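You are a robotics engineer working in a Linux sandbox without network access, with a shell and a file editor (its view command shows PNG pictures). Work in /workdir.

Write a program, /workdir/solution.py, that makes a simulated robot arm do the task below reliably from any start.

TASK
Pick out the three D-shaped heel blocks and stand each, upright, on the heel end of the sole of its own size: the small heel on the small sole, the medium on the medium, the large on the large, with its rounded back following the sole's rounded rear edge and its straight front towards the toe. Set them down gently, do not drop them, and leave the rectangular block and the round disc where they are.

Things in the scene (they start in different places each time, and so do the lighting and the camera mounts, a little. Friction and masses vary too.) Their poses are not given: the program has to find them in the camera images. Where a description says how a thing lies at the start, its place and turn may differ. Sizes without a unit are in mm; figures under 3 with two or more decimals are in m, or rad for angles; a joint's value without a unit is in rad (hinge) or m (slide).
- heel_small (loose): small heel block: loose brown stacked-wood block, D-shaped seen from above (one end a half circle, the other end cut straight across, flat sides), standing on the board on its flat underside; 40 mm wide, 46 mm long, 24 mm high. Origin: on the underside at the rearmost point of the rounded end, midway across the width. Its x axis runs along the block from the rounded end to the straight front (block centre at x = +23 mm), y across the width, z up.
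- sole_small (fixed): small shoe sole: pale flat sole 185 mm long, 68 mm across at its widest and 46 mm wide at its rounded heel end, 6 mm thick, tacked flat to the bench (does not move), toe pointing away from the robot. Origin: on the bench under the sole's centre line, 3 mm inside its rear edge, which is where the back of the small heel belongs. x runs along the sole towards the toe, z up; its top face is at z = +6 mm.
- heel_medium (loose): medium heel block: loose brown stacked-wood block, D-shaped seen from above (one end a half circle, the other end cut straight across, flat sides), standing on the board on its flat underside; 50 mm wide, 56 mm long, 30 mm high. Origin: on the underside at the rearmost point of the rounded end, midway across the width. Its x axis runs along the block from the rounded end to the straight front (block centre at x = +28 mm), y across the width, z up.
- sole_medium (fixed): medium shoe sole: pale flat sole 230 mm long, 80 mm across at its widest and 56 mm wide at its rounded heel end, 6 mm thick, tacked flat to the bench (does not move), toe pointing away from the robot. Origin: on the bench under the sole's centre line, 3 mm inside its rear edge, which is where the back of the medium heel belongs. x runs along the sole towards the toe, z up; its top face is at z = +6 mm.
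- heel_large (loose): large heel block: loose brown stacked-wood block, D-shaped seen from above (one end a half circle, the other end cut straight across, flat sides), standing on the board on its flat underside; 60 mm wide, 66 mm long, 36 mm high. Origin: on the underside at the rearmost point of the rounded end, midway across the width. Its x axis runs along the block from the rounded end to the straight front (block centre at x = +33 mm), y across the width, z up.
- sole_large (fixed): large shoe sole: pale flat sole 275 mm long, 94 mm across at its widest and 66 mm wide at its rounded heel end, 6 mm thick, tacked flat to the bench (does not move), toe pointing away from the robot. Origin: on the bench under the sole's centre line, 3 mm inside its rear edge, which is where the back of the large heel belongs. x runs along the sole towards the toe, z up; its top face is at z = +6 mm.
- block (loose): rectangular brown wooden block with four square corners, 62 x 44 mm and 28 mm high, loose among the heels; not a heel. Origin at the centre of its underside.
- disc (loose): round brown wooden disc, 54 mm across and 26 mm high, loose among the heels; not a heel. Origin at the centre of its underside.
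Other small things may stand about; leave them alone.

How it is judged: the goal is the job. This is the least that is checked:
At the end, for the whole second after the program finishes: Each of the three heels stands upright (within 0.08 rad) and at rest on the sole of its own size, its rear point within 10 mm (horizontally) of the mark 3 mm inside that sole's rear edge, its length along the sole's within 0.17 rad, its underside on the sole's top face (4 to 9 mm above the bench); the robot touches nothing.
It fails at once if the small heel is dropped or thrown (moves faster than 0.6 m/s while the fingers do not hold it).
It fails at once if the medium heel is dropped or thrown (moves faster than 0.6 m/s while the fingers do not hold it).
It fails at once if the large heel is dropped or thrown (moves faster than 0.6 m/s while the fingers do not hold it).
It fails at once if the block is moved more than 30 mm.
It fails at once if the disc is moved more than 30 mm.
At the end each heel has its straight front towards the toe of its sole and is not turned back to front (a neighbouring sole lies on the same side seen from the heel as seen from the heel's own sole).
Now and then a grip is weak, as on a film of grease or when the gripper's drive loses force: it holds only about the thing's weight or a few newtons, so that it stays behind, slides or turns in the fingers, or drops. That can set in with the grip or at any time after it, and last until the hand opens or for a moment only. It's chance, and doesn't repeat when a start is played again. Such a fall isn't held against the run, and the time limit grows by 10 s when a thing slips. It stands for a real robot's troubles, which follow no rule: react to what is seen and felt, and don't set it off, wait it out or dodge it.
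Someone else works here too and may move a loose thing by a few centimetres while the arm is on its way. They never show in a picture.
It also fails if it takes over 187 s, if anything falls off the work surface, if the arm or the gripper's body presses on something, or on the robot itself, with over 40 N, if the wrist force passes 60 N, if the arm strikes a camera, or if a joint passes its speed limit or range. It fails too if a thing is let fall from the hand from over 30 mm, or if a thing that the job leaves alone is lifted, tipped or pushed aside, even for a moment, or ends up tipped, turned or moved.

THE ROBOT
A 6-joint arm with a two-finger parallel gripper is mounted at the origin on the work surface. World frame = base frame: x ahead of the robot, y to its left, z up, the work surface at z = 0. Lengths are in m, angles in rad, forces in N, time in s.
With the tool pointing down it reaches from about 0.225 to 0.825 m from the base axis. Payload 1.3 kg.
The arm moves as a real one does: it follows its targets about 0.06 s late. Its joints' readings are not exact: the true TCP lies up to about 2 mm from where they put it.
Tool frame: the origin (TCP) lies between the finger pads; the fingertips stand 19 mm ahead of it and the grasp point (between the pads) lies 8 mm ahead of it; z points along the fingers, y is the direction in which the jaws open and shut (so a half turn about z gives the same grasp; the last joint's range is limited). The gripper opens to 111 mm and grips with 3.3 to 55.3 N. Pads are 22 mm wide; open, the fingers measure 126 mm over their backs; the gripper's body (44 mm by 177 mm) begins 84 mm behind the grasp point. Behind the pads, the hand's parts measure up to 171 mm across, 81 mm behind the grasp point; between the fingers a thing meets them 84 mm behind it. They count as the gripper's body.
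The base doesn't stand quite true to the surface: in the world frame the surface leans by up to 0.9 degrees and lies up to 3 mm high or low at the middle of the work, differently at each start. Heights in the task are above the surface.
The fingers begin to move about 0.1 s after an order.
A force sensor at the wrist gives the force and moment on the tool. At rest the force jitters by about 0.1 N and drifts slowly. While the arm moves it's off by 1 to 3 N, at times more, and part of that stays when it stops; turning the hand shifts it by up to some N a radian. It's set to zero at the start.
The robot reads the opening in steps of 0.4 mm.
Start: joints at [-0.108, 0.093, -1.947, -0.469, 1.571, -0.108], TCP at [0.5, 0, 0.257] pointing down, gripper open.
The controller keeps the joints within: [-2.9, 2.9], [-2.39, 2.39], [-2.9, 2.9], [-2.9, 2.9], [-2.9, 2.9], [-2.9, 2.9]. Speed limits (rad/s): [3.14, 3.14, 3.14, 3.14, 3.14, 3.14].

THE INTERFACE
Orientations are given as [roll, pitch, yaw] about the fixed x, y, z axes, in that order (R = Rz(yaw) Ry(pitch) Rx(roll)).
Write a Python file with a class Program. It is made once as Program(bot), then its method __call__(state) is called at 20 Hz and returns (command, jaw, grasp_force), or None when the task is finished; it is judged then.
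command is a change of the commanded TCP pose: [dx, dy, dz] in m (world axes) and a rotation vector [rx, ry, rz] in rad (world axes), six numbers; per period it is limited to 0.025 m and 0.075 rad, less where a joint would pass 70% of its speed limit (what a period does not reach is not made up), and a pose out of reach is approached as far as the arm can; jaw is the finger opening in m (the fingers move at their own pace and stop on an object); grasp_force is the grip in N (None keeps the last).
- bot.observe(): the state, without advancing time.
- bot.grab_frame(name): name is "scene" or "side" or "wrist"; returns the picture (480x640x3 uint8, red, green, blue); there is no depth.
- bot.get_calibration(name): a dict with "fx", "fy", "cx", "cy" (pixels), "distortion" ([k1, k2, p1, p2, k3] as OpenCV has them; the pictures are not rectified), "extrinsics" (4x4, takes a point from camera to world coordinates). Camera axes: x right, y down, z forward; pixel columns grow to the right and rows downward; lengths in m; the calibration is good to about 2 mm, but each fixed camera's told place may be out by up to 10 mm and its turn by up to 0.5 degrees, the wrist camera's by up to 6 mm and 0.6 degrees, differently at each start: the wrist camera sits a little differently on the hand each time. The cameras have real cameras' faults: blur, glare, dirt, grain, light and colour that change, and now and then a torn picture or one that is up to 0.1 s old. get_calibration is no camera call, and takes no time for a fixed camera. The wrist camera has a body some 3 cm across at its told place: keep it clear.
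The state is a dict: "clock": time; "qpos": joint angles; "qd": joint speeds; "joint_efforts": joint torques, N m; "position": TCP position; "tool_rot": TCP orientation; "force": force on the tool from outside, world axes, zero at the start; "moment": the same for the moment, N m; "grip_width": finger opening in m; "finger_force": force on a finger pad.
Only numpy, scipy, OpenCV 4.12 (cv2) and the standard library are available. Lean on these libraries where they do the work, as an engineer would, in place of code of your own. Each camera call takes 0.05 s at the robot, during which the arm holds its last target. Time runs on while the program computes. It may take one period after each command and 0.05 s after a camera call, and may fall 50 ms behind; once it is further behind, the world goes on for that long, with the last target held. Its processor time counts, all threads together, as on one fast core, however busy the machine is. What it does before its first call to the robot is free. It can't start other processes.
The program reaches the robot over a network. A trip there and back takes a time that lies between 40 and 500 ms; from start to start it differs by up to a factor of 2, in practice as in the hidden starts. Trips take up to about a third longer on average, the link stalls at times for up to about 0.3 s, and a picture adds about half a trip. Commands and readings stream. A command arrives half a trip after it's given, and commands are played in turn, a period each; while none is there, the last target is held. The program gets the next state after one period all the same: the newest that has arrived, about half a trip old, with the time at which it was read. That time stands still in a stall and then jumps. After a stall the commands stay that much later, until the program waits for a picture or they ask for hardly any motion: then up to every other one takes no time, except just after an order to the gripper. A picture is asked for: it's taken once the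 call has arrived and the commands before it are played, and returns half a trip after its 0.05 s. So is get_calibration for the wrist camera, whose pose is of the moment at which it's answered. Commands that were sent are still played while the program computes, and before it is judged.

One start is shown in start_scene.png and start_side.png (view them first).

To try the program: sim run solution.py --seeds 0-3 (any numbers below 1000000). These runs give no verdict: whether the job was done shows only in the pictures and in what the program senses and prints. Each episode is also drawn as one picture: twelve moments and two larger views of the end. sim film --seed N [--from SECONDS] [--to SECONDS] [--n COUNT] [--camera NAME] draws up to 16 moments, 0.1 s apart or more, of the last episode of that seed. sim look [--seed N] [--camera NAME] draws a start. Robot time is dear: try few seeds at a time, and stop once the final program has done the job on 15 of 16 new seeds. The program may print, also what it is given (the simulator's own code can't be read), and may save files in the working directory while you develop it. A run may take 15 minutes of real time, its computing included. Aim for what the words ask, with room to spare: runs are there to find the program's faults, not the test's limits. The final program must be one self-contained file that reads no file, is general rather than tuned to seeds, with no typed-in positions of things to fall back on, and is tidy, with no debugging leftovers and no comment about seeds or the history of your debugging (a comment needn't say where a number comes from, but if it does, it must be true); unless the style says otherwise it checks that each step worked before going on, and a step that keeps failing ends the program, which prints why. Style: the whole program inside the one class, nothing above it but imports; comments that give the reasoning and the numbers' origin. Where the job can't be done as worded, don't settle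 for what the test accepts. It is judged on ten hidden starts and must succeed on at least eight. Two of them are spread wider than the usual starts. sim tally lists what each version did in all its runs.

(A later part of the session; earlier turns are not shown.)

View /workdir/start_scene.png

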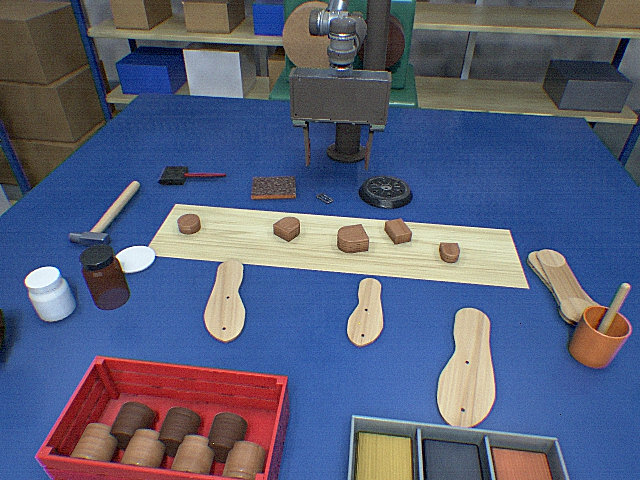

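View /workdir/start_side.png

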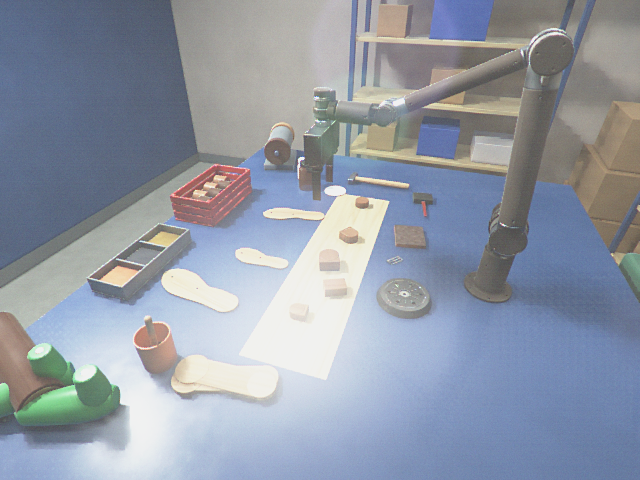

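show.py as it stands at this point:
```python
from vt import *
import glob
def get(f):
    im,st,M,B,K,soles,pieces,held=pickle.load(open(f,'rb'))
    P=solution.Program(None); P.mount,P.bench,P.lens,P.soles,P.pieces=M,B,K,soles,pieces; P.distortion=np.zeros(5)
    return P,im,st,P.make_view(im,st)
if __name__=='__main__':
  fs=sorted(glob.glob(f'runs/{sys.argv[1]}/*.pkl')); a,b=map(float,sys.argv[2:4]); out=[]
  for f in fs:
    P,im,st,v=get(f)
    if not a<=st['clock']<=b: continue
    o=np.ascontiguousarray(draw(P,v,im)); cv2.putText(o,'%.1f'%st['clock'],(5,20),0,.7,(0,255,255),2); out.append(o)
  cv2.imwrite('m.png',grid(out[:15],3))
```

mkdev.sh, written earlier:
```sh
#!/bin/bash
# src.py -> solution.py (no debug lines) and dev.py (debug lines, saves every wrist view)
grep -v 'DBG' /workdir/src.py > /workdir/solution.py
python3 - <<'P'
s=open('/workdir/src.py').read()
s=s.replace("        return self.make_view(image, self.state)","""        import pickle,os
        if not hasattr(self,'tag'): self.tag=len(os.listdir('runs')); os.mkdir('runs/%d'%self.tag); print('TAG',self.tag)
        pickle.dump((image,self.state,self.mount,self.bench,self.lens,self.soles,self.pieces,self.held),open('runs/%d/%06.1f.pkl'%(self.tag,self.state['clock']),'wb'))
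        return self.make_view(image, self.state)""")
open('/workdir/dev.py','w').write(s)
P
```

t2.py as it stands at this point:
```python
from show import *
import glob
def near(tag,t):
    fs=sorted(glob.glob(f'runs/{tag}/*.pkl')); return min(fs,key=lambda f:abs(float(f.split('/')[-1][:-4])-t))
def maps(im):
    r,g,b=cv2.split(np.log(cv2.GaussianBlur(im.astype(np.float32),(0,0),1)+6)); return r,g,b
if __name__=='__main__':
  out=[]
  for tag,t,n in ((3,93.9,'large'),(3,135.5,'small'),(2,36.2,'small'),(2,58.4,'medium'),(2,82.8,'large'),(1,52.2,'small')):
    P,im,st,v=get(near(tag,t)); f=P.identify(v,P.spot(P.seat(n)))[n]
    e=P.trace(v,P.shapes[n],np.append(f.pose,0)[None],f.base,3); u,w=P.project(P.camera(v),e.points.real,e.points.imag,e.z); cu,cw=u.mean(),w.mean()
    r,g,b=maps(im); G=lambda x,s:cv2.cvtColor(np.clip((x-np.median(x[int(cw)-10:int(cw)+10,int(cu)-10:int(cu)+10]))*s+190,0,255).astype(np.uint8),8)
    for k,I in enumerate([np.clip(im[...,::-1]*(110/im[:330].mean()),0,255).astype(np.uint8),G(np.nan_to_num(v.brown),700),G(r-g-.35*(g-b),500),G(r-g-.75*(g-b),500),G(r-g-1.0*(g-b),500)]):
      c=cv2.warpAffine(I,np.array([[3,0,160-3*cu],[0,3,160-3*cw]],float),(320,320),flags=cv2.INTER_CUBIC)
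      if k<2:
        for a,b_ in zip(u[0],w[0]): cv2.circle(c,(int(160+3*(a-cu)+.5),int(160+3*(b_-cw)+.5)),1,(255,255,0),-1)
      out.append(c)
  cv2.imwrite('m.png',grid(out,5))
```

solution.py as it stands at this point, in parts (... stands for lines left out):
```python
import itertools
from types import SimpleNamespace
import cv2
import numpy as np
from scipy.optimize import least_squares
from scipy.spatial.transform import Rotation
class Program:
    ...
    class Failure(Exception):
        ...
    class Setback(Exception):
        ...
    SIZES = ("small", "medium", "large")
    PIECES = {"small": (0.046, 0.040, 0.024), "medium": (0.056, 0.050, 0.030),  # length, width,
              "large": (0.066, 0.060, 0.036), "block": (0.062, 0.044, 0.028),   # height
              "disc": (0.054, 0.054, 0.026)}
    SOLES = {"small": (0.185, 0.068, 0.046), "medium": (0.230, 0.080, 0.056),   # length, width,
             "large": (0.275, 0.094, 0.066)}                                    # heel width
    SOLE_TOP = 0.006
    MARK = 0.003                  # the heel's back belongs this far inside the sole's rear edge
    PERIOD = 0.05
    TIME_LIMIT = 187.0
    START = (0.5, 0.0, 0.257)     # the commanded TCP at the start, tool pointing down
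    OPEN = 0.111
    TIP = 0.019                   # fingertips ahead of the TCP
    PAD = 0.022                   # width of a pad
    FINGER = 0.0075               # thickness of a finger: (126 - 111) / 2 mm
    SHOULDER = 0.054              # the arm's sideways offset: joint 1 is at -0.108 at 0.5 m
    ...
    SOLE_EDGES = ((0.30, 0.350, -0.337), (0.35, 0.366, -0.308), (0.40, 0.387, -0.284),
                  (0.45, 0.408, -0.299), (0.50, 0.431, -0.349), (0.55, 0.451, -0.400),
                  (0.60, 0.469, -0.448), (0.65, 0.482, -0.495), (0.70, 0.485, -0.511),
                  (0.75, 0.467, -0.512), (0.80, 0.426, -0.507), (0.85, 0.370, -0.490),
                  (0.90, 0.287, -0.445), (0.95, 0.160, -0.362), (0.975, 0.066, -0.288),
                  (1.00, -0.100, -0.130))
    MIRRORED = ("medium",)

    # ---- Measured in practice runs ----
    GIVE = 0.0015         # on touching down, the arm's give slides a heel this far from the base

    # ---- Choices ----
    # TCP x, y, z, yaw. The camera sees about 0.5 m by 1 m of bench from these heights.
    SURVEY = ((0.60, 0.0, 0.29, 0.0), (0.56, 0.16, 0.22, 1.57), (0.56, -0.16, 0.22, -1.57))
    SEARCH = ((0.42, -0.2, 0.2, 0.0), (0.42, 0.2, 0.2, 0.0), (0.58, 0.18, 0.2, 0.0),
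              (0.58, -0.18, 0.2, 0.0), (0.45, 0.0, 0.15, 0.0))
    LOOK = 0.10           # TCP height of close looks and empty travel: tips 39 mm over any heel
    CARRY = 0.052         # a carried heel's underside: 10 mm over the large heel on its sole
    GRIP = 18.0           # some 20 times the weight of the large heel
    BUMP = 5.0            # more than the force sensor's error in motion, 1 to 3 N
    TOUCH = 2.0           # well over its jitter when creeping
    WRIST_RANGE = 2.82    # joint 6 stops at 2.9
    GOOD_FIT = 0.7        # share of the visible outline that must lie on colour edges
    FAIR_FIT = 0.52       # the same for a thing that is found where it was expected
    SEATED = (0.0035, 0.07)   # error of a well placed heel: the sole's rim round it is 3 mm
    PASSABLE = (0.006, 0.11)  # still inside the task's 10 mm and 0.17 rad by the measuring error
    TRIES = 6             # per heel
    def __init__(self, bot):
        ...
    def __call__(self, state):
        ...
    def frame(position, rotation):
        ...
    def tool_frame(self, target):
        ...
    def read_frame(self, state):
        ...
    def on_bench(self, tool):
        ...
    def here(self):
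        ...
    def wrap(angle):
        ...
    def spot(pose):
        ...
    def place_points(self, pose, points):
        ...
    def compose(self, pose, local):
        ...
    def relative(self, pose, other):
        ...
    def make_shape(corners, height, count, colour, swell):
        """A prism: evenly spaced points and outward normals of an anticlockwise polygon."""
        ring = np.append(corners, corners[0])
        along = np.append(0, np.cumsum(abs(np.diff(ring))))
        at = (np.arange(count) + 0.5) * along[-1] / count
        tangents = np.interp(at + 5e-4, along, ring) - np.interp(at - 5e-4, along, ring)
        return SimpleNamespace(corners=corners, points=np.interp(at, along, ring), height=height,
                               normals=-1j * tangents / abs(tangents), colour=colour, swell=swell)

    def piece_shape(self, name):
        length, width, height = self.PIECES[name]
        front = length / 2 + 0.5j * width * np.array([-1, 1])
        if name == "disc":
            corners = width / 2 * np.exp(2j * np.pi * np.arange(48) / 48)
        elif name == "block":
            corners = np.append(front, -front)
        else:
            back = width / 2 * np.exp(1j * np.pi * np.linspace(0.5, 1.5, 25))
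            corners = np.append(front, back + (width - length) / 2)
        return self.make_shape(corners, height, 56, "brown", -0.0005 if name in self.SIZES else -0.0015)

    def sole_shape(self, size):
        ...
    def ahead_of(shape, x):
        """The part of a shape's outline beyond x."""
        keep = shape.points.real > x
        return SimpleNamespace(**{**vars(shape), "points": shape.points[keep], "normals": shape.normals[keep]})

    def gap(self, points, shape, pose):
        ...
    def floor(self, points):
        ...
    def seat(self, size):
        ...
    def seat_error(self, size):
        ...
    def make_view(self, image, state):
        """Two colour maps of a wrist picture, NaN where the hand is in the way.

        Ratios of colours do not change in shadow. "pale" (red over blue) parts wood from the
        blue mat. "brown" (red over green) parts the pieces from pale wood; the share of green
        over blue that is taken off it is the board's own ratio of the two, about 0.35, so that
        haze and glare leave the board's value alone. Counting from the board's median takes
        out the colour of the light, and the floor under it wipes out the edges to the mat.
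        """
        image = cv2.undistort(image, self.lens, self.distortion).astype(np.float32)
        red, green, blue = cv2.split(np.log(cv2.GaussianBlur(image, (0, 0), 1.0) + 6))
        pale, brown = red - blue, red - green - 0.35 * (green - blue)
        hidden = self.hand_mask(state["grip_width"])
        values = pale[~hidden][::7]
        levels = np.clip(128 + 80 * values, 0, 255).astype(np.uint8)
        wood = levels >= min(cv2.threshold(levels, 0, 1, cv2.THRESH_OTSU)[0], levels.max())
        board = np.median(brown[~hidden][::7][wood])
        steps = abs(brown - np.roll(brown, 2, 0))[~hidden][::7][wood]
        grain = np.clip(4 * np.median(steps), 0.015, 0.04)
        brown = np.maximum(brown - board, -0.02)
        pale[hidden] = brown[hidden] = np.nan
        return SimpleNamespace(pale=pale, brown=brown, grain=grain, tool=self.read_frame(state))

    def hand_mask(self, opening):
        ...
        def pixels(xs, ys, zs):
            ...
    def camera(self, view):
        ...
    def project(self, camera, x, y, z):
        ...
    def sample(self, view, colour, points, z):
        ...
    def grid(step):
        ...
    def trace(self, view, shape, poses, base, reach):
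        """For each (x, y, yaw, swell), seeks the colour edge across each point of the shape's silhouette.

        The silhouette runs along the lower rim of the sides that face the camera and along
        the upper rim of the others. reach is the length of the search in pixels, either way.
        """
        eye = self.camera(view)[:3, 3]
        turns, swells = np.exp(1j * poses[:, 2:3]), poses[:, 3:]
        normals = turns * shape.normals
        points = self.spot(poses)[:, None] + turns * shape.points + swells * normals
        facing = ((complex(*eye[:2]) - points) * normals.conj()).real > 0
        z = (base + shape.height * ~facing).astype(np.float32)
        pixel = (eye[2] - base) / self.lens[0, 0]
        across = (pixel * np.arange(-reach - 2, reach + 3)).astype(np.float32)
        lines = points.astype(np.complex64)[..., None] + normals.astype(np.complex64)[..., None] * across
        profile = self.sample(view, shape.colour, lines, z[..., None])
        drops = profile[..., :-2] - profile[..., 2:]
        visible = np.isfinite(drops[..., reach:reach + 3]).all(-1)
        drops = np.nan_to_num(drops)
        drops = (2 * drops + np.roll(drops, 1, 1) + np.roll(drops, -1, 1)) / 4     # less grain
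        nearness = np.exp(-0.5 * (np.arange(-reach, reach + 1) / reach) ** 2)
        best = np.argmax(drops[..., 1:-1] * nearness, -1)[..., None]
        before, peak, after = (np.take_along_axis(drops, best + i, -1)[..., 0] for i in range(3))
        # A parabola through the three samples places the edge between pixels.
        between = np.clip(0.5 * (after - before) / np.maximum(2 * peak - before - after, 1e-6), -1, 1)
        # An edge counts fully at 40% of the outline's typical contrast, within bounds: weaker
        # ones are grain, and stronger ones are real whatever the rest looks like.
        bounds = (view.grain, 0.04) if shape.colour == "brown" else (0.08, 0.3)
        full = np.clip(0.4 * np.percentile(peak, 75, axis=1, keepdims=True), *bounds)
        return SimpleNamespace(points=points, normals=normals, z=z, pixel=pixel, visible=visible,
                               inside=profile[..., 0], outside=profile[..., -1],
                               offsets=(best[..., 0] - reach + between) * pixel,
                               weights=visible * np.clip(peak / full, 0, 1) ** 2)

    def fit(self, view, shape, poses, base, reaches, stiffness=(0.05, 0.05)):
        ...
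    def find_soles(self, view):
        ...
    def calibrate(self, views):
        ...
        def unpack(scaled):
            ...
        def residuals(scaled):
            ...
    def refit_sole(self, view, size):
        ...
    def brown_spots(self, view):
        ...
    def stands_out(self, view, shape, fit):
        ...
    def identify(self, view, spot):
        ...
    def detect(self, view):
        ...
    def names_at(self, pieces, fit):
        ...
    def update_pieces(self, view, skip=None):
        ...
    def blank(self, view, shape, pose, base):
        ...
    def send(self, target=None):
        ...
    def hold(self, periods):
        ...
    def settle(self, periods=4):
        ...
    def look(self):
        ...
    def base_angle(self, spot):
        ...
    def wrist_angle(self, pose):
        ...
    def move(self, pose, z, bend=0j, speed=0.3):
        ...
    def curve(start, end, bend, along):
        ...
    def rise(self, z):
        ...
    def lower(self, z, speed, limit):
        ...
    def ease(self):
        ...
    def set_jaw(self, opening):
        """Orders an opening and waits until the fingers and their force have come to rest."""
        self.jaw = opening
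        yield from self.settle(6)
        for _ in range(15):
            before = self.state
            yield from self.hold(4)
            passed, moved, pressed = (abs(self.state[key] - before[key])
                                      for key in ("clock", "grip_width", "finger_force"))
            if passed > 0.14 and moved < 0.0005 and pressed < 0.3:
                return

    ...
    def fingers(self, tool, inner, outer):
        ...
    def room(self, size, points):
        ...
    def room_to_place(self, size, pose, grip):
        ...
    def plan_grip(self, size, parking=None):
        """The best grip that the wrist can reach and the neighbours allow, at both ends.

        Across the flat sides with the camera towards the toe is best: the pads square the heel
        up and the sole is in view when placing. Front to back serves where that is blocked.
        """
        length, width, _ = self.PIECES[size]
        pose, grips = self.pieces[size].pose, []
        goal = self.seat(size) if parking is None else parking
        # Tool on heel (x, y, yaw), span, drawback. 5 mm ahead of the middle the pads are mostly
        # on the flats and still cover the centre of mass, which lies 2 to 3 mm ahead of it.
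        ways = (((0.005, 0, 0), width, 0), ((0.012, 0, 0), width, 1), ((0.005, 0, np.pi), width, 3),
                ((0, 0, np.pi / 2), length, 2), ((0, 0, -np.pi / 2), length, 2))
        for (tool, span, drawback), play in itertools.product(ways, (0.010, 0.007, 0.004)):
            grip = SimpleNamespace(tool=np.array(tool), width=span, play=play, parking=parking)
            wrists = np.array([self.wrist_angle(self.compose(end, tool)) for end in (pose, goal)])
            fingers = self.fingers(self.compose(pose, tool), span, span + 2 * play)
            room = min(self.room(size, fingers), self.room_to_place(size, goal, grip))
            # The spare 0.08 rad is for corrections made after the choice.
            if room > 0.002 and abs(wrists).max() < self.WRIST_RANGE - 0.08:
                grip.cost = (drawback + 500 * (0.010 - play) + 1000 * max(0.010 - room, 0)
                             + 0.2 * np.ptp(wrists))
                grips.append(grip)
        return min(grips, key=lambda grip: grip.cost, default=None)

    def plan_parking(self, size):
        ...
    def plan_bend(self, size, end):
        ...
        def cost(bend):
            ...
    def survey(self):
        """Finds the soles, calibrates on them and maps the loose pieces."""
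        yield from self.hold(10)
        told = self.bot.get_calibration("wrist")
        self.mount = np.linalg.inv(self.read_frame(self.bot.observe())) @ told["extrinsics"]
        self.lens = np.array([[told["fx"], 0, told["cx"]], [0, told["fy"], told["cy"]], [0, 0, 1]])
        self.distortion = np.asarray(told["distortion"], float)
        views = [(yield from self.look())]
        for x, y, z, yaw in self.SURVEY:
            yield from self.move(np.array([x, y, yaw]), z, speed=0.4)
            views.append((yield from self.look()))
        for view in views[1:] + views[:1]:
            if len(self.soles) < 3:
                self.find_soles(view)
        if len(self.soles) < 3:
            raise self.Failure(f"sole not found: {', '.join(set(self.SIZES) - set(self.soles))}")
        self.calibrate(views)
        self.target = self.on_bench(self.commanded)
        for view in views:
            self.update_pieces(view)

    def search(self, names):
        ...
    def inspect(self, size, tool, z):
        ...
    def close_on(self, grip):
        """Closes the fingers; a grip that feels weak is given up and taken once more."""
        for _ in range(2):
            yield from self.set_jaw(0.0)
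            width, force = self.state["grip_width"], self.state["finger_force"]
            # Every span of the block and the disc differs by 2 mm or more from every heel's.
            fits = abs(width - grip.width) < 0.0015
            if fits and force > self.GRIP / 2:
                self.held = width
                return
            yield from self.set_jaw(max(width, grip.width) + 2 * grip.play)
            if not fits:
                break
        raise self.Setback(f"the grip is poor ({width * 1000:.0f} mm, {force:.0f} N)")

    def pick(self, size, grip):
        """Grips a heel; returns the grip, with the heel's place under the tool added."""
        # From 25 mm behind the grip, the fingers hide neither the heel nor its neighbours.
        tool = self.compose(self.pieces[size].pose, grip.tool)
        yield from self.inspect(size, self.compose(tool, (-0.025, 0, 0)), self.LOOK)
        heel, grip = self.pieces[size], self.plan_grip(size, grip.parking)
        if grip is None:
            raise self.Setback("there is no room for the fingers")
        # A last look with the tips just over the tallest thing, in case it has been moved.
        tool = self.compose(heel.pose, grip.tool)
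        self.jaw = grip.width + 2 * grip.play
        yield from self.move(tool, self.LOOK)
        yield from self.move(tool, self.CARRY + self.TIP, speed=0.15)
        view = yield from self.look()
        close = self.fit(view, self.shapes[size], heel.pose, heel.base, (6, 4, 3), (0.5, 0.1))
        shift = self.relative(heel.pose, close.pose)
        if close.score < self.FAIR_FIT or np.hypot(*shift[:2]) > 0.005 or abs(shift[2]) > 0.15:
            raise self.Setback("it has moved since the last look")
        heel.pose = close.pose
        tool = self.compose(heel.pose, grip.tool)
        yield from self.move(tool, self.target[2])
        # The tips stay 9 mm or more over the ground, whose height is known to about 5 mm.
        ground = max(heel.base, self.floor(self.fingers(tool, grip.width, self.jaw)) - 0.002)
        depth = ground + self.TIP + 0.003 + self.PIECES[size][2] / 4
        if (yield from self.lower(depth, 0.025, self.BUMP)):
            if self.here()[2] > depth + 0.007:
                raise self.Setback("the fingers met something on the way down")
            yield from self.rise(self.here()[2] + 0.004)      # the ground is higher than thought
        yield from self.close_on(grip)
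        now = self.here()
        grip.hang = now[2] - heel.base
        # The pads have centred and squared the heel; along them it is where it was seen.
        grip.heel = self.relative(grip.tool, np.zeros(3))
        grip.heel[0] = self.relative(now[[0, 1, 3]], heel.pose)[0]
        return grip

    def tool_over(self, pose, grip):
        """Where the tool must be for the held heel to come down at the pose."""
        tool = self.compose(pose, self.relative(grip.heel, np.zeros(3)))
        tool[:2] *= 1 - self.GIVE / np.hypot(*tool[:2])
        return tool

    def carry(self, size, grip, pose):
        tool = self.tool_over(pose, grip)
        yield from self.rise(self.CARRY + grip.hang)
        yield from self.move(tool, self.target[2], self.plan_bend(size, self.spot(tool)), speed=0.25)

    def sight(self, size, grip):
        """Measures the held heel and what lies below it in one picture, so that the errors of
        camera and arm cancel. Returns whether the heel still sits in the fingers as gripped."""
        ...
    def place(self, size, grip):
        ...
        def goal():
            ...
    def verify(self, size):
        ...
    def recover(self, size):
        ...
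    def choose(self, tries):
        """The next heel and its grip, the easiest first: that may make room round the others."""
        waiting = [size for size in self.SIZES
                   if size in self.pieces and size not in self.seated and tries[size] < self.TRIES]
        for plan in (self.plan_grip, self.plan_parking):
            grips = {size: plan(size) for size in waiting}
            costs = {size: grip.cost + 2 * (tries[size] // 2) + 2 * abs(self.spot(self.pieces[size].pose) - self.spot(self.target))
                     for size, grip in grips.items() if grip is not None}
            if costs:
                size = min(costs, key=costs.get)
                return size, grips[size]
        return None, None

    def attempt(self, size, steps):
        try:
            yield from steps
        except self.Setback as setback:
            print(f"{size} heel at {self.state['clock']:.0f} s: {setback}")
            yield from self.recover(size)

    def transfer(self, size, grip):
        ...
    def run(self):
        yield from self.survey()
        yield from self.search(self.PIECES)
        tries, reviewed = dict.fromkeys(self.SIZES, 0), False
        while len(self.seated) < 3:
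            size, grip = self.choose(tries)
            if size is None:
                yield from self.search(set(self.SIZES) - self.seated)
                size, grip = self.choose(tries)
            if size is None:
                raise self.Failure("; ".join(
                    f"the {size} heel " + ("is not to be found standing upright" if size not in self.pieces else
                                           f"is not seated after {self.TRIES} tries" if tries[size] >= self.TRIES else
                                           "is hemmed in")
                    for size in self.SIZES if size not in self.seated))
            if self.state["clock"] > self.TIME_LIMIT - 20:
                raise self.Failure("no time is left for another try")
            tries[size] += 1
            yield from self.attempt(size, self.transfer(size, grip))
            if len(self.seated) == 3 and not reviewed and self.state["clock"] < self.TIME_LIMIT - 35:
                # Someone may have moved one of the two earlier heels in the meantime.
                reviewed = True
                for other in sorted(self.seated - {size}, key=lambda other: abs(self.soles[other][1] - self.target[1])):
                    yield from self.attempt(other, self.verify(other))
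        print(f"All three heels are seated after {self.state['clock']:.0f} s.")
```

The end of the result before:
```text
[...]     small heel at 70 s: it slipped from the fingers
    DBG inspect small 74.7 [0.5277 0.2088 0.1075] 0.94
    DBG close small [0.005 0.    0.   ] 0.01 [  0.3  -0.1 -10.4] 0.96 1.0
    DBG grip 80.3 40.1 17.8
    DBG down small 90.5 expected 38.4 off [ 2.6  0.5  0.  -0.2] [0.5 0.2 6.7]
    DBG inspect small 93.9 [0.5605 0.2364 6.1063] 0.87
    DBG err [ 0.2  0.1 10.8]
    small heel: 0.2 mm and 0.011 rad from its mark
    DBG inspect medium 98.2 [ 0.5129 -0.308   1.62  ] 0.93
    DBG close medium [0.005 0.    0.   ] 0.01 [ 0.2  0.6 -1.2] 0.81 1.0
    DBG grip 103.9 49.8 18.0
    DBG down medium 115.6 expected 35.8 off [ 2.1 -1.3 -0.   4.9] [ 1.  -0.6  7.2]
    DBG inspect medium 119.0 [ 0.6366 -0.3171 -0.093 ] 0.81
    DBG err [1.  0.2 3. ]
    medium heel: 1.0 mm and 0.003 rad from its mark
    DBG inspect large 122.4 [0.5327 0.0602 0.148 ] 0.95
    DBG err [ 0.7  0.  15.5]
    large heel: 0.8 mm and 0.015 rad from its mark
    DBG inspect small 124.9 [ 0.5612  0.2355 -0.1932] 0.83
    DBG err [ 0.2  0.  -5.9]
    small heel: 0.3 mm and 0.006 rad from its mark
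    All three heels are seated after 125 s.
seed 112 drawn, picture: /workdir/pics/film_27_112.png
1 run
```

```bash
cd /workdir; python3 show.py 20 62 95; sed -n 285,480p solution.py
```

View /workdir/m.png

```text
        z = (base + shape.height * ~facing).astype(np.float32)
        pixel = (eye[2] - base) / self.lens[0, 0]
        across = (pixel * np.arange(-reach - 2, reach + 3)).astype(np.float32)
        lines = points.astype(np.complex64)[..., None] + normals.astype(np.complex64)[..., None] * across
        profile = self.sample(view, shape.colour, lines, z[..., None])
        drops = profile[..., :-2] - profile[..., 2:]
        visible = np.isfinite(drops[..., reach:reach + 3]).all(-1)
        drops = np.nan_to_num(drops)
        drops = (2 * drops + np.roll(drops, 1, 1) + np.roll(drops, -1, 1)) / 4     # less grain
        nearness = np.exp(-0.5 * (np.arange(-reach, reach + 1) / reach) ** 2)
        best = np.argmax(drops[..., 1:-1] * nearness, -1)[..., None]
        before, peak, after = (np.take_along_axis(drops, best + i, -1)[..., 0] for i in range(3))
        # A parabola through the three samples places the edge between pixels.
        between = np.clip(0.5 * (after - before) / np.maximum(2 * peak - before - after, 1e-6), -1, 1)
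        # An edge counts fully at 40% of the outline's typical contrast, within bounds: weaker
        # ones are grain, and stronger ones are real whatever the rest looks like.
        bounds = (view.grain, 0.04) if shape.colour == "brown" else (0.08, 0.3)
        full = np.clip(0.4 * np.percentile(peak, 75, axis=1, keepdims=True), *bounds)
        return SimpleNamespace(points=points, normals=normals, z=z, pixel=pixel, visible=visible,
                               inside=profile[..., 0], outside=profile[..., -1],
                               offsets=(best[..., 0] - reach + between) * pixel,
                               weights=visible * np.clip(peak / full, 0, 1) ** 2)

    def fit(self, view, shape, poses, base, reaches, stiffness=(0.05, 0.05)):
        """Pulls several first guesses onto the edges at once; returns the one that fits best.

        Besides its pose, an outline may swell or shrink a little, so that it stays centred when
        blur or rounded rims change its apparent size. stiffness ties place and turn to the
        guess, each as strongly as so many edge points would.
        """
        guesses = np.atleast_2d(poses)
        guesses = np.column_stack([guesses, np.full(len(guesses), shape.swell)])
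        values = guesses.copy()
        place, turn = stiffness
        tie = np.diag([place, place, turn * np.mean(abs(shape.points)) ** 2, 3])
        for reach in reaches:
            edges = self.trace(view, shape, values, base, reach)
            lever = ((edges.points - self.spot(values)[:, None]).conj() * edges.normals).imag
            slopes = np.stack([edges.normals.real, edges.normals.imag, lever, np.ones_like(lever)], -1)
            misses = np.zeros_like(lever)
            for _ in range(3):      # reweighted least squares, so that stray edges drop out
                weights = edges.weights / (1 + (misses / (0.4 * reach * edges.pixel)) ** 2) ** 2
                weighted = (slopes * weights[..., None]).transpose(0, 2, 1)
                pull = weighted @ edges.offsets[..., None] + tie @ (guesses - values)[..., None]
                change = np.linalg.solve(weighted @ slopes + tie, pull)[..., 0]
                # The sizes of the heels are 5 mm a side apart; 1.2 mm cannot confuse them.
                swell = shape.swell + np.clip(values[:, 3] + change[:, 3] - shape.swell, -0.0012, 0.0012)
                change[:, 3] = swell - values[:, 3]
                misses = edges.offsets - (slopes @ change[..., None])[..., 0]
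            values += change
        support = (edges.weights * np.exp(-0.5 * (misses / (1.3 * edges.pixel)) ** 2)).mean(1)
        seen = edges.visible.mean(1)
        scores = support / np.maximum(seen, 0.3)
        best = np.argmax(scores * np.sqrt(seen))
        return SimpleNamespace(pose=values[best, :3], score=scores[best], seen=seen[best], base=base)

    # ------------------------------------------------------------------ soles and calibration

    def find_soles(self, view):
        """Slides each sole's outline over a top view of the edges, at turns of up to 0.8 rad."""
        step = 0.004
        grid = self.grid(step)
        pale = cv2.GaussianBlur(self.sample(view, "pale", grid, self.SOLE_TOP), (5, 5), 0.8)
        slope = np.nan_to_num(np.array(np.gradient(pale)))
        slope /= np.linalg.norm(slope, axis=0) + 0.04
        yaws, found = np.arange(-0.8, 0.81, 0.05), []
        for size, shape in self.sole_shapes.items():
            matches = []
            for yaw in yaws:
                points, normals = np.exp(1j * yaw) * np.array([shape.points, shape.normals])
                cells = np.round(np.array([points.real, points.imag]) / step).astype(int)
                top, left = cells.min(1)
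                kernels = np.zeros((2, *np.ptp(cells, axis=1) + 1), np.float32)
                kernels[:, cells[0] - top, cells[1] - left] = -normals.real, -normals.imag
                matches.append(sum(cv2.filter2D(part, -1, kernel, anchor=(int(-left), int(-top)),
                                                borderType=cv2.BORDER_CONSTANT)
                                   for part, kernel in zip(slope, kernels)))
            match, turn = np.max(matches, 0), yaws[np.argmax(matches, 0)]
            peaks = match == cv2.dilate(match, np.ones((7, 7)))
            guesses = np.column_stack([grid[peaks].real, grid[peaks].imag, turn[peaks]])
            toe = self.ahead_of(shape, 0.65 * self.SOLES[size][0])
            for guess in guesses[np.argsort(-match[peaks])[:25]]:
                # A heel end on the pale board shows no edge, so the toe is scored again by itself.
                whole = self.fit(view, shape, guess, 0.0, (5, 3, 3))
                front = self.fit(view, toe, whole.pose, 0.0, (3,), (1000, 1000))
                found.append((whole.score * whole.seen + front.score * front.seen, size, whole.pose))
        # In practice pictures soles scored 1.4 to 2, and anything else at most 1.15.
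        for score, size, pose in sorted(found, key=lambda item: -item[0]):
            middle = self.place_points(pose, self.SOLES[size][0] * np.array([0.3, 0.5, 0.7]))
            if size not in self.soles and score > 1.2 and not self.floor(middle):
                self.soles[size] = pose

    def calibrate(self, views):
        """Adjusts camera mount, bench and soles until the soles' edges agree in all views."""
        rays, tools, sole_index, points, normals, heights = [], [], [], [], [], []
        for view, (index, size) in itertools.product(views, enumerate(self.SIZES)):
            shape = self.sole_shapes[size]
            sole = self.fit(view, shape, self.soles[size], 0.0, (12, 8, 4, 3))
            if sole.score < 0.3 or sole.seen < 0.5:
                continue
            edges = self.trace(view, shape, np.append(sole.pose, 0)[None], 0.0, 3)
            keep = (edges.weights[0] > 0.9) & (abs(edges.offsets[0]) < 2 * edges.pixel)
            hits, z = (edges.points + edges.normals * edges.offsets)[0, keep], edges.z[0, keep]
            u, v = self.project(self.camera(view), hits.real, hits.imag, z)
            rays += list(np.column_stack([u, v, np.ones_like(u)]) @ np.linalg.inv(self.lens).T)
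            tools += [view.tool] * len(z)
            sole_index += [index] * len(z)
            points += list(shape.points[keep])
            normals += list(shape.normals[keep])
            heights += list(z)
        if len(set(sole_index)) < 3:
            raise self.Failure("the soles' outlines could not be followed from view to view")
        rays, tools, sole_index, points, normals, heights = map(
            np.array, (rays, tools, sole_index, points, normals, heights))
        # Unknowns: camera shift and turn, bench height and lean (spreads: about half of the
        # task's bounds), how far blur widens a sole, and a shift and turn for each sole.
        spread = np.array([0.003] * 3 + [0.006] * 3 + [0.0017, 0.008, 0.008, 0.001]
                          + [0.05, 0.05, 0.2] * 3 + [0.01])
        first = np.array([self.soles[size] for size in self.SIZES])

        def unpack(scaled):
            x = scaled * spread
            mount = self.mount @ self.frame(x[:3], Rotation.from_rotvec(x[3:6]))
            # The bench leans about the middle of the work, which lies under the start pose.
            bench = self.frame((0, 0, x[6] + x[8] * self.START[0]), Rotation.from_rotvec([x[7], x[8], 0]))
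            return mount, bench, x[9], first + x[10:19].reshape(3, 3), np.array([1 + x[19], 1 + x[19], 1])

        def residuals(scaled):
            mount, bench, widening, soles, zoom = unpack(scaled)
            cameras = np.linalg.inv(bench) @ tools @ mount
            eyes, directions = cameras[:, :3, 3], (cameras[:, :3, :3] @ (rays / zoom)[..., None])[..., 0]
            hits = eyes + directions * ((heights - eyes[:, 2]) / directions[:, 2])[:, None]
            local = (self.spot(hits) - self.spot(soles)[sole_index]) * np.exp(-1j * soles[sole_index, 2])
            misses = ((local - points) * normals.conj()).real - widening
            # The points of one view share the arm's error, so each is given a wide 4 mm.
            return np.append(misses / 0.004, scaled)

        solution = least_squares(residuals, np.zeros(len(spread)), max_nfev=8)
        misfit = 0.004 * np.std(solution.fun[:len(rays)])
        if misfit > 0.003:
            raise self.Failure(f"the views of the soles disagree by {misfit * 1000:.1f} mm")
        self.mount, self.bench, _, soles, zoom = unpack(solution.x)
        self.lens = self.lens * zoom
        self.soles = dict(zip(self.SIZES, soles))

    def refit_sole(self, view, size):
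        """Corrects a sole from a close view, which shares the arm's error with the placing.

        Only the edge well ahead of the seat is used: the heel hides or mimics the rest.
        """
        shape = self.ahead_of(self.sole_shapes[size], self.PIECES[size][0] + 0.02)
        sole = self.fit(view, shape, self.soles[size], 0.0, (5, 3, 3), (0.5, 0.5))
        if sole.score > self.FAIR_FIT and sole.seen > 0.5:
            self.soles[size] = sole.pose

    # ------------------------------------------------------------------ loose pieces

    def brown_spots(self, view):
        """Middles of the brown patches of about a piece's size, strongest first."""
        grid = self.grid(0.003)
        brown = self.sample(view, "brown", grid, 0.018)
        valid = np.isfinite(brown)
        brown = np.clip(np.nan_to_num(brown), 0, 0.3)
        blobs = cv2.GaussianBlur(brown, (0, 0), 5.5) - cv2.GaussianBlur(brown, (0, 0), 11)
        peaks = valid & (blobs == cv2.dilate(blobs, np.ones((11, 11)))) & (blobs > 0.008)
        peaks &= abs(grid) < 0.825      # the arm's reach
        return grid[peaks][np.argsort(-blobs[peaks])][:12]

    def stands_out(self, view, shape, fit):
        """Is it browner than its surroundings on all sides? A sole's round end is not."""
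        edges = self.trace(view, shape, np.append(fit.pose, shape.swell)[None], fit.base, 3)
        return np.nanmedian(edges.inside) - np.nanpercentile(edges.outside, 85) > 0.02

    def identify(self, view, spot):
        """The best fit of each of the five shapes to one brown patch."""
        base, fits = self.floor(spot), {}
        starts = spot + 0.011 * np.append(0, np.exp(2j * np.pi * np.arange(3) / 3))
        for name, shape in self.shapes.items():
            yaws = np.arange({"disc": 1, "block": 6}.get(name, 12)) * np.pi / 6
            guesses = [(p.real, p.imag, yaw) for p in starts for yaw in yaws]
            reach = int(np.clip(0.011 * self.lens[0, 0] / self.camera(view)[2, 3], 6, 12))
            rough = self.fit(view, shape, guesses, base, (reach, 6, 3))
            fit = self.fit(view, shape, rough.pose, base, (4, 3))
            if fit.seen < 0.7 or not self.stands_out(view, shape, fit):
                fit.score = 0.0
            # A shape that was there before gets the benefit of the doubt.
            fit.merit = fit.score + 0.1 * (name in self.names_at(self.pieces, fit))
            fits[name] = fit
        return fits

    def detect(self, view):
        """The pieces that a view shows, by name: the best matches, one to a place."""
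        known = np.array([self.spot(piece.pose) for piece in self.pieces.values()], complex)
        matches = [max(self.identify(view, spot).items(), key=lambda item: item[1].merit)
                   for spot in np.append(self.brown_spots(view), known)]
        found = {}
```

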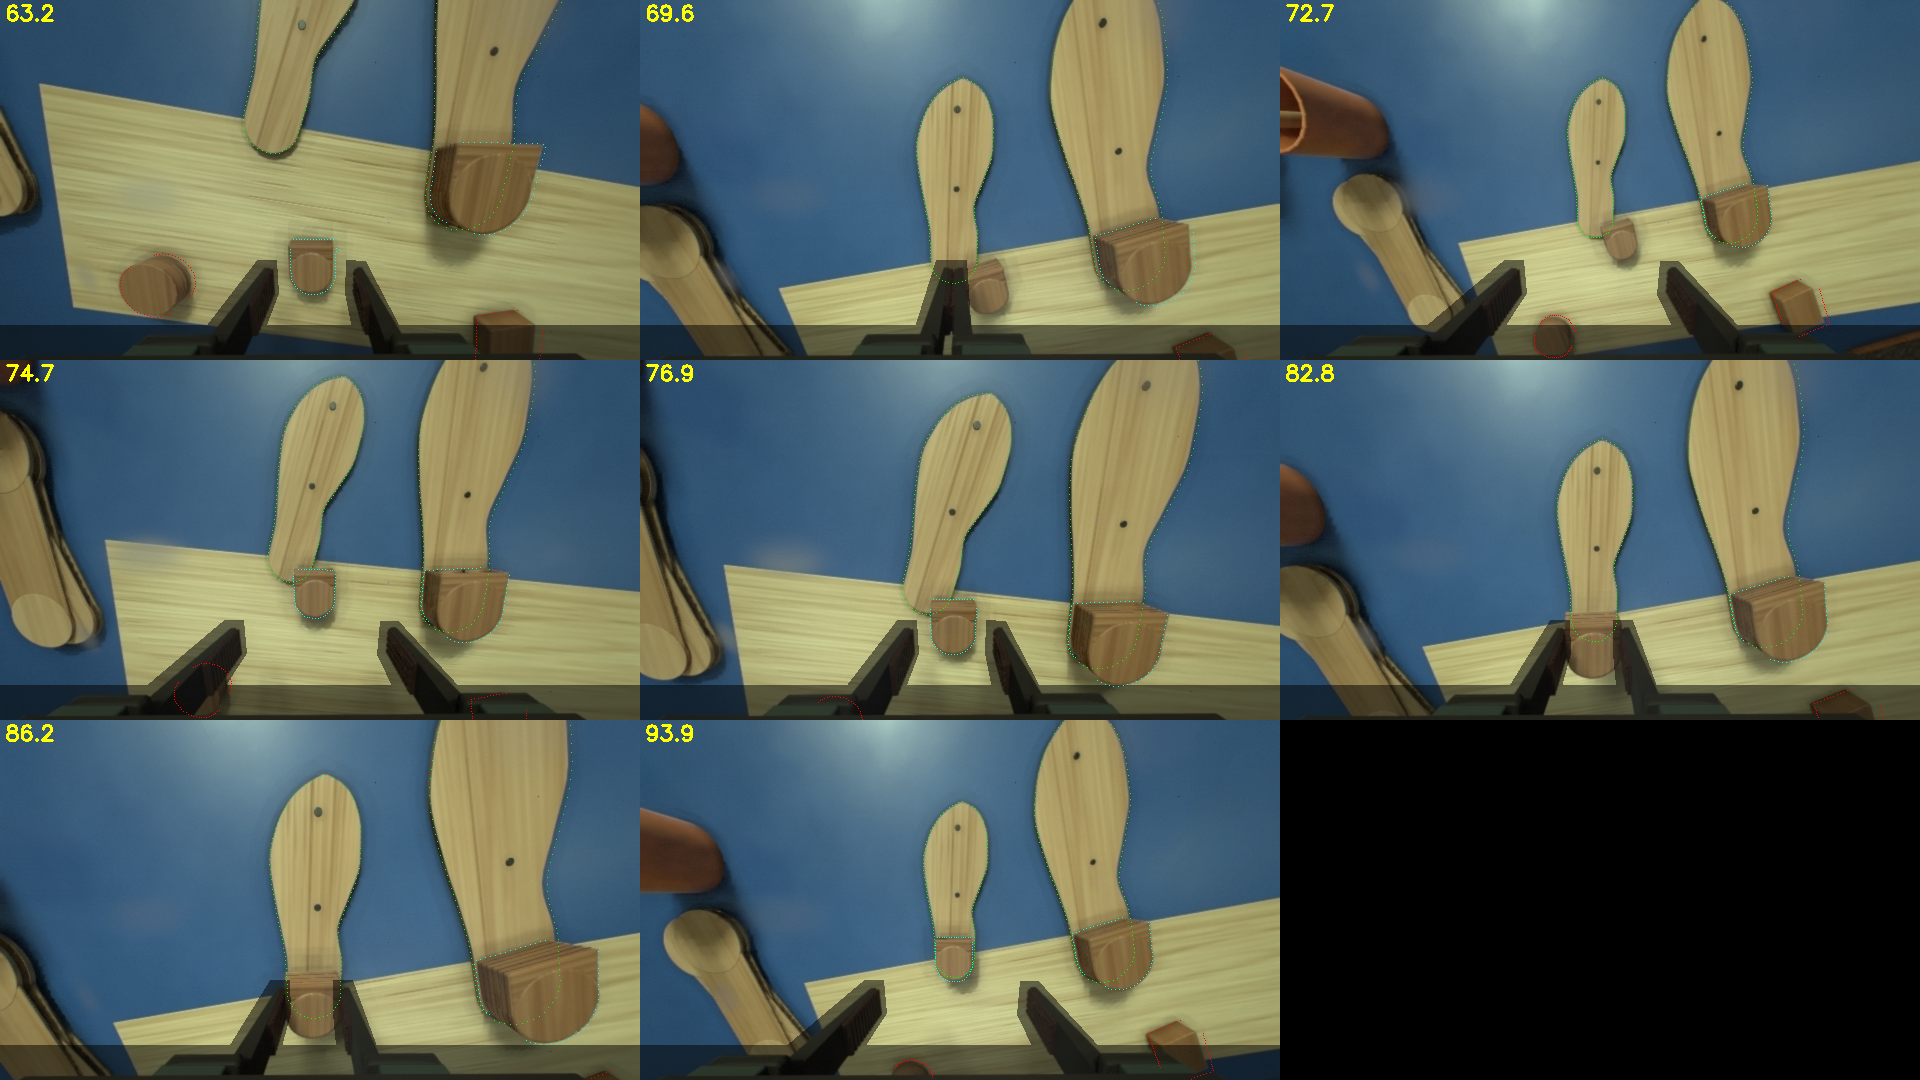

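```bash
cd /workdir; cp solution.py old_solution.py; python3 - <<'E'
s=open('src.py').read()
def rep(a,b):
    global s
    assert s.count(a)==1,(s.count(a),a)
    s=s.replace(a,b)
rep("""        # task's bounds), how far blur widens a sole, and a shift and turn for each sole.
""","""        # task's bounds), how far blur widens a sole, a shift and turn for each sole, and the
        # focal length (practice fits put it about 1% from the told one).
""")
rep("""            # The points of one view share the arm's error, so each is given a wide 4 mm.
            return np.append(misses / 0.004, scaled)

        solution = least_squares(residuals, np.zeros(len(spread)), max_nfev=8)
        misfit = 0.004 * np.std(solution.fun[:len(rays)])
        if misfit > 0.003:
""","""            # The points of one view share the arm's error, so each is given a wide 4 mm. Misses
            # of over 2 mm, the arm's error, count for less: they may come from a torn picture.
            return np.append(misses / 0.004 / (1 + (misses / 0.002) ** 2) ** 0.35, scaled)

        solution = least_squares(residuals, np.zeros(len(spread)), max_nfev=20)
        misfit = 0.004 * np.median(abs(solution.fun[:len(rays)]))
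        if misfit > 0.0015:
""")
rep("""        if len(self.soles) < 3:
            raise self.Failure(f"sole not found""","""        for x, y, z, yaw in self.SOLE_SEARCH:
            if len(self.soles) < 3:
                yield from self.move(np.array([x, y, yaw]), z)
                views.append((yield from self.look()))
                self.find_soles(views[-1])
        if len(self.soles) < 3:
            raise self.Failure(f"sole not found""")
rep("""    # TCP x, y, z, yaw. The camera sees about 0.5 m by 1 m of bench from these heights.
""","""    # Viewpoints (TCP x, y, z, yaw), from which the camera sees about 0.5 m by 1 m of bench.
    # The searches are made only for a sole or a piece that has not been found.
""")
rep("    SEARCH = (","    SOLE_SEARCH = ((0.62, -0.2, 0.26, 0.0), (0.62, 0.2, 0.26, 0.0))\n    SEARCH = (")
rep('''        """A prism: evenly spaced points and outward normals of an anticlockwise polygon."""
''','''        """A prism: evenly spaced points and outward normals of an anticlockwise polygon.

        colour names the map that shows it, and swell is how far outside its nominal outline
        its edge appeared in practice pictures.
        """
''')
rep("""        return self.make_shape(corners, height, 56, "brown", -0.0005 if name in self.SIZES else -0.0015)
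""","""        swell = -0.0005 if name in self.SIZES else -0.0015
        return self.make_shape(corners, height, 56, "brown", swell)
""")
rep("""        return SimpleNamespace(**{**vars(shape), "points": shape.points[keep], "normals": shape.normals[keep]})
""","""        return SimpleNamespace(**dict(vars(shape), points=shape.points[keep], normals=shape.normals[keep]))
""")
rep("For each (x, y, yaw, swell), seeks the colour edge across each point of the shape's silhouette.","For each (x, y, yaw, swell), seeks the colour edge across each point of the silhouette.")
rep("""        values = pale[~hidden][::7]
        levels = np.clip(128 + 80 * values, 0, 255).astype(np.uint8)
""","""        # Every seventh pixel is enough to part wood from mat and gauge its colour and grain.
        levels = np.clip(128 + 80 * pale[~hidden][::7], 0, 255).astype(np.uint8)
""")
rep("""            if fits and force > self.GRIP / 2:
                self.held = width
                return
""","""            if fits and force > self.GRIP / 2:
                self.held = width
                return
            print(f"Poor grip at {self.state['clock']:.0f} s: {width * 1000:.0f} mm, {force:.0f} N")
""")
rep("""raise self.Setback(f"the grip is poor ({width * 1000:.0f} mm, {force:.0f} N)")""","""raise self.Setback("it could not be gripped firmly")""")
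rep("""        # The tips stay 9 mm or more over the ground, whose height is known to about 5 mm.
""","""        # The tips stay 9 mm or more over the ground, whose height is known to about 5 mm, and
        # 7 mm over a sole that lies beside the heel.
""")
rep("""                grip.cost = (drawback""","""                # A millimetre less of play costs 0.5, a millimetre short of 10 mm of room costs 1.
                grip.cost = (drawback""")
rep("""            costs = {size: grip.cost + 2 * (tries[size] // 2) + 2 * abs(self.spot(self.pieces[size].pose) - self.spot(self.target))
""","""            # Among equals the nearest wins; a heel that has failed twice waits its turn.
            costs = {size: grip.cost + 2 * abs(self.spot(self.pieces[size].pose) - here) + 2 * (tries[size] // 2)
""".replace("grip.cost + 2 * abs(self.spot(self.pieces[size].pose) - here) + 2 * (tries[size] // 2)","grip.cost + 2 * (ways[size] + tries[size] // 2)"))
rep("""        for plan in (self.plan_grip, self.plan_parking):
""","""        ways = {size: abs(self.spot(self.pieces[size].pose) - self.spot(self.target)) for size in waiting}
        for plan in (self.plan_grip, self.plan_parking):
""")
a=s.index('                raise self.Failure("; ".join('); b=s.index('            if self.state["clock"] > self.TIME_LIMIT - 20')
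s=s[:a]+'''                raise self.Failure("; ".join(self.trouble(size, tries[size])
                                             for size in self.SIZES if size not in self.seated))
'''+s[b:]
rep('''    def attempt(self, size, steps):
''','''    def trouble(self, size, tries):
        """Why nothing more can be done about a heel."""
        if size not in self.pieces:
            return f"the {size} heel is not to be found standing upright"
        if tries >= self.TRIES:
            return f"the {size} heel is not seated after {tries} tries"
        return f"the {size} heel is hemmed in"

    def attempt(self, size, steps):
''')
rep("""                for other in sorted(self.seated - {size}, key=lambda other: abs(self.soles[other][1] - self.target[1])):
""","""                ways = {other: abs(self.soles[other][1] - self.target[1]) for other in self.seated - {size}}
                for other in sorted(ways, key=ways.get):
""")
rep("    def carry(self, size, grip, pose):\n","    def carry(self, size, grip, pose):\n        \"\"\"Lifts the held heel straight up and brings it over the pose.\"\"\"\n")
rep("""            if passed > 0.14""","""            # In a stall of the link the state stands still, clock and all; that is not rest.
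            if passed > 0.14""")
open('src.py','w').write(s)
E
./mkdev.sh; awk 'length>110' solution.py; grep -n -i -E "seed|dbg|pickle" solution.py; cat > t7.py <<'E'
from show import *
import old_solution,time
for tag in (0,2,3,6,9,12,15):
  fs=sorted(glob.glob(f'runs/{tag}/*.pkl')); res=[]
  for mod,tear in ((old_solution,0),(solution,0),(old_solution,1),(solution,1)):
    Q=get(fs[0])[0]; P=mod.Program(None); P.mount,P.lens,P.distortion=Q.mount,Q.lens,Q.distortion; V=[]
    for i,f in enumerate(fs[:4]):
      _,im,st,_=get(f)
      if tear and i==2: im=im.copy(); im[:200]=np.roll(im[:200],7,1)
      V.append(P.make_view(im,st))
    P.find_soles(V[1]); t=time.time()
    try: P.calibrate(V); res.append(f'{(P.mount[:3,3]*1000).round(1)} tilt {(P.bench[2,:2]*1000).round(1)} {time.time()-t:.2f}s')
    except Exception as e: res.append(str(e))
  print(tag,' | '.join(res))
E
OMP_NUM_THREADS=1 python3 t7.py
```

```text
0 [  80.5    7.8 -146.8] tilt [-1.2  7.4] 0.04s | [  80.     8.2 -146.1] tilt [-0.4  6.9] 0.06s | [  80.5    7.8 -146.8] tilt [-1.2  7.4] 0.04s | [  80.     8.2 -146.1] tilt [-0.4  6.9] 0.06s
2 [  73.6   12.8 -149.7] tilt [-0.   7.8] 0.04s | [  73.2   12.8 -149. ] tilt [0. 8.] 0.06s | [  73.9   13.2 -149.6] tilt [ 0.9 11.5] 0.04s | [  73.    12.8 -149. ] tilt [-0.1  8.7] 0.08s
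3 [  79.    11.3 -145.8] tilt [ -2.  -10.8] 0.04s | [  78.7   11.3 -145.2] tilt [ -0.8 -10.5] 0.06s | [  79.7   10.8 -146.2] tilt [ -3.1 -10.3] 0.05s | [  78.9   11.1 -145.3] tilt [-0.7 -9.5] 0.06s
6 [  73.8   11.6 -145.6] tilt [-0.8 -4. ] 0.05s | [  73.4   11.7 -145.5] tilt [-0.5 -4. ] 0.05s | [  74.1   13.9 -146.6] tilt [3.8 4.7] 0.04s | [  73.6   12.6 -146. ] tilt [0.6 1.4] 0.08s
9 [  77.3    7.7 -146.7] tilt [ 4.  -5.7] 0.04s | [  77.1    7.9 -146.2] tilt [ 3.4 -5.5] 0.05s | [  78.4    7.6 -148.7] tilt [11.2  5.1] 0.04s | [  77.8    8.8 -147.2] tilt [9.4 5.6] 0.06s
12 [  79.1   11.5 -145.6] tilt [-8.6  7.7] 0.04s | [  78.5   11.3 -145.4] tilt [-6.8  7.5] 0.07s | [  79.    11.6 -145.6] tilt [-8.6  7.7] 0.04s | [  78.4   11.3 -145.4] tilt [-6.8  7.6] 0.06s
15 [  75.8    2.8 -145.6] tilt [  4.5 -11.5] 0.04s | [  75.7    3.3 -145.2] tilt [  3.8 -11.8] 0.07s | [  78.1    3.  -146.6] tilt [ 6.4 -0.7] 0.04s | [  76.3    3.3 -145.6] tilt [ 7.4 -0.3] 0.08s
```

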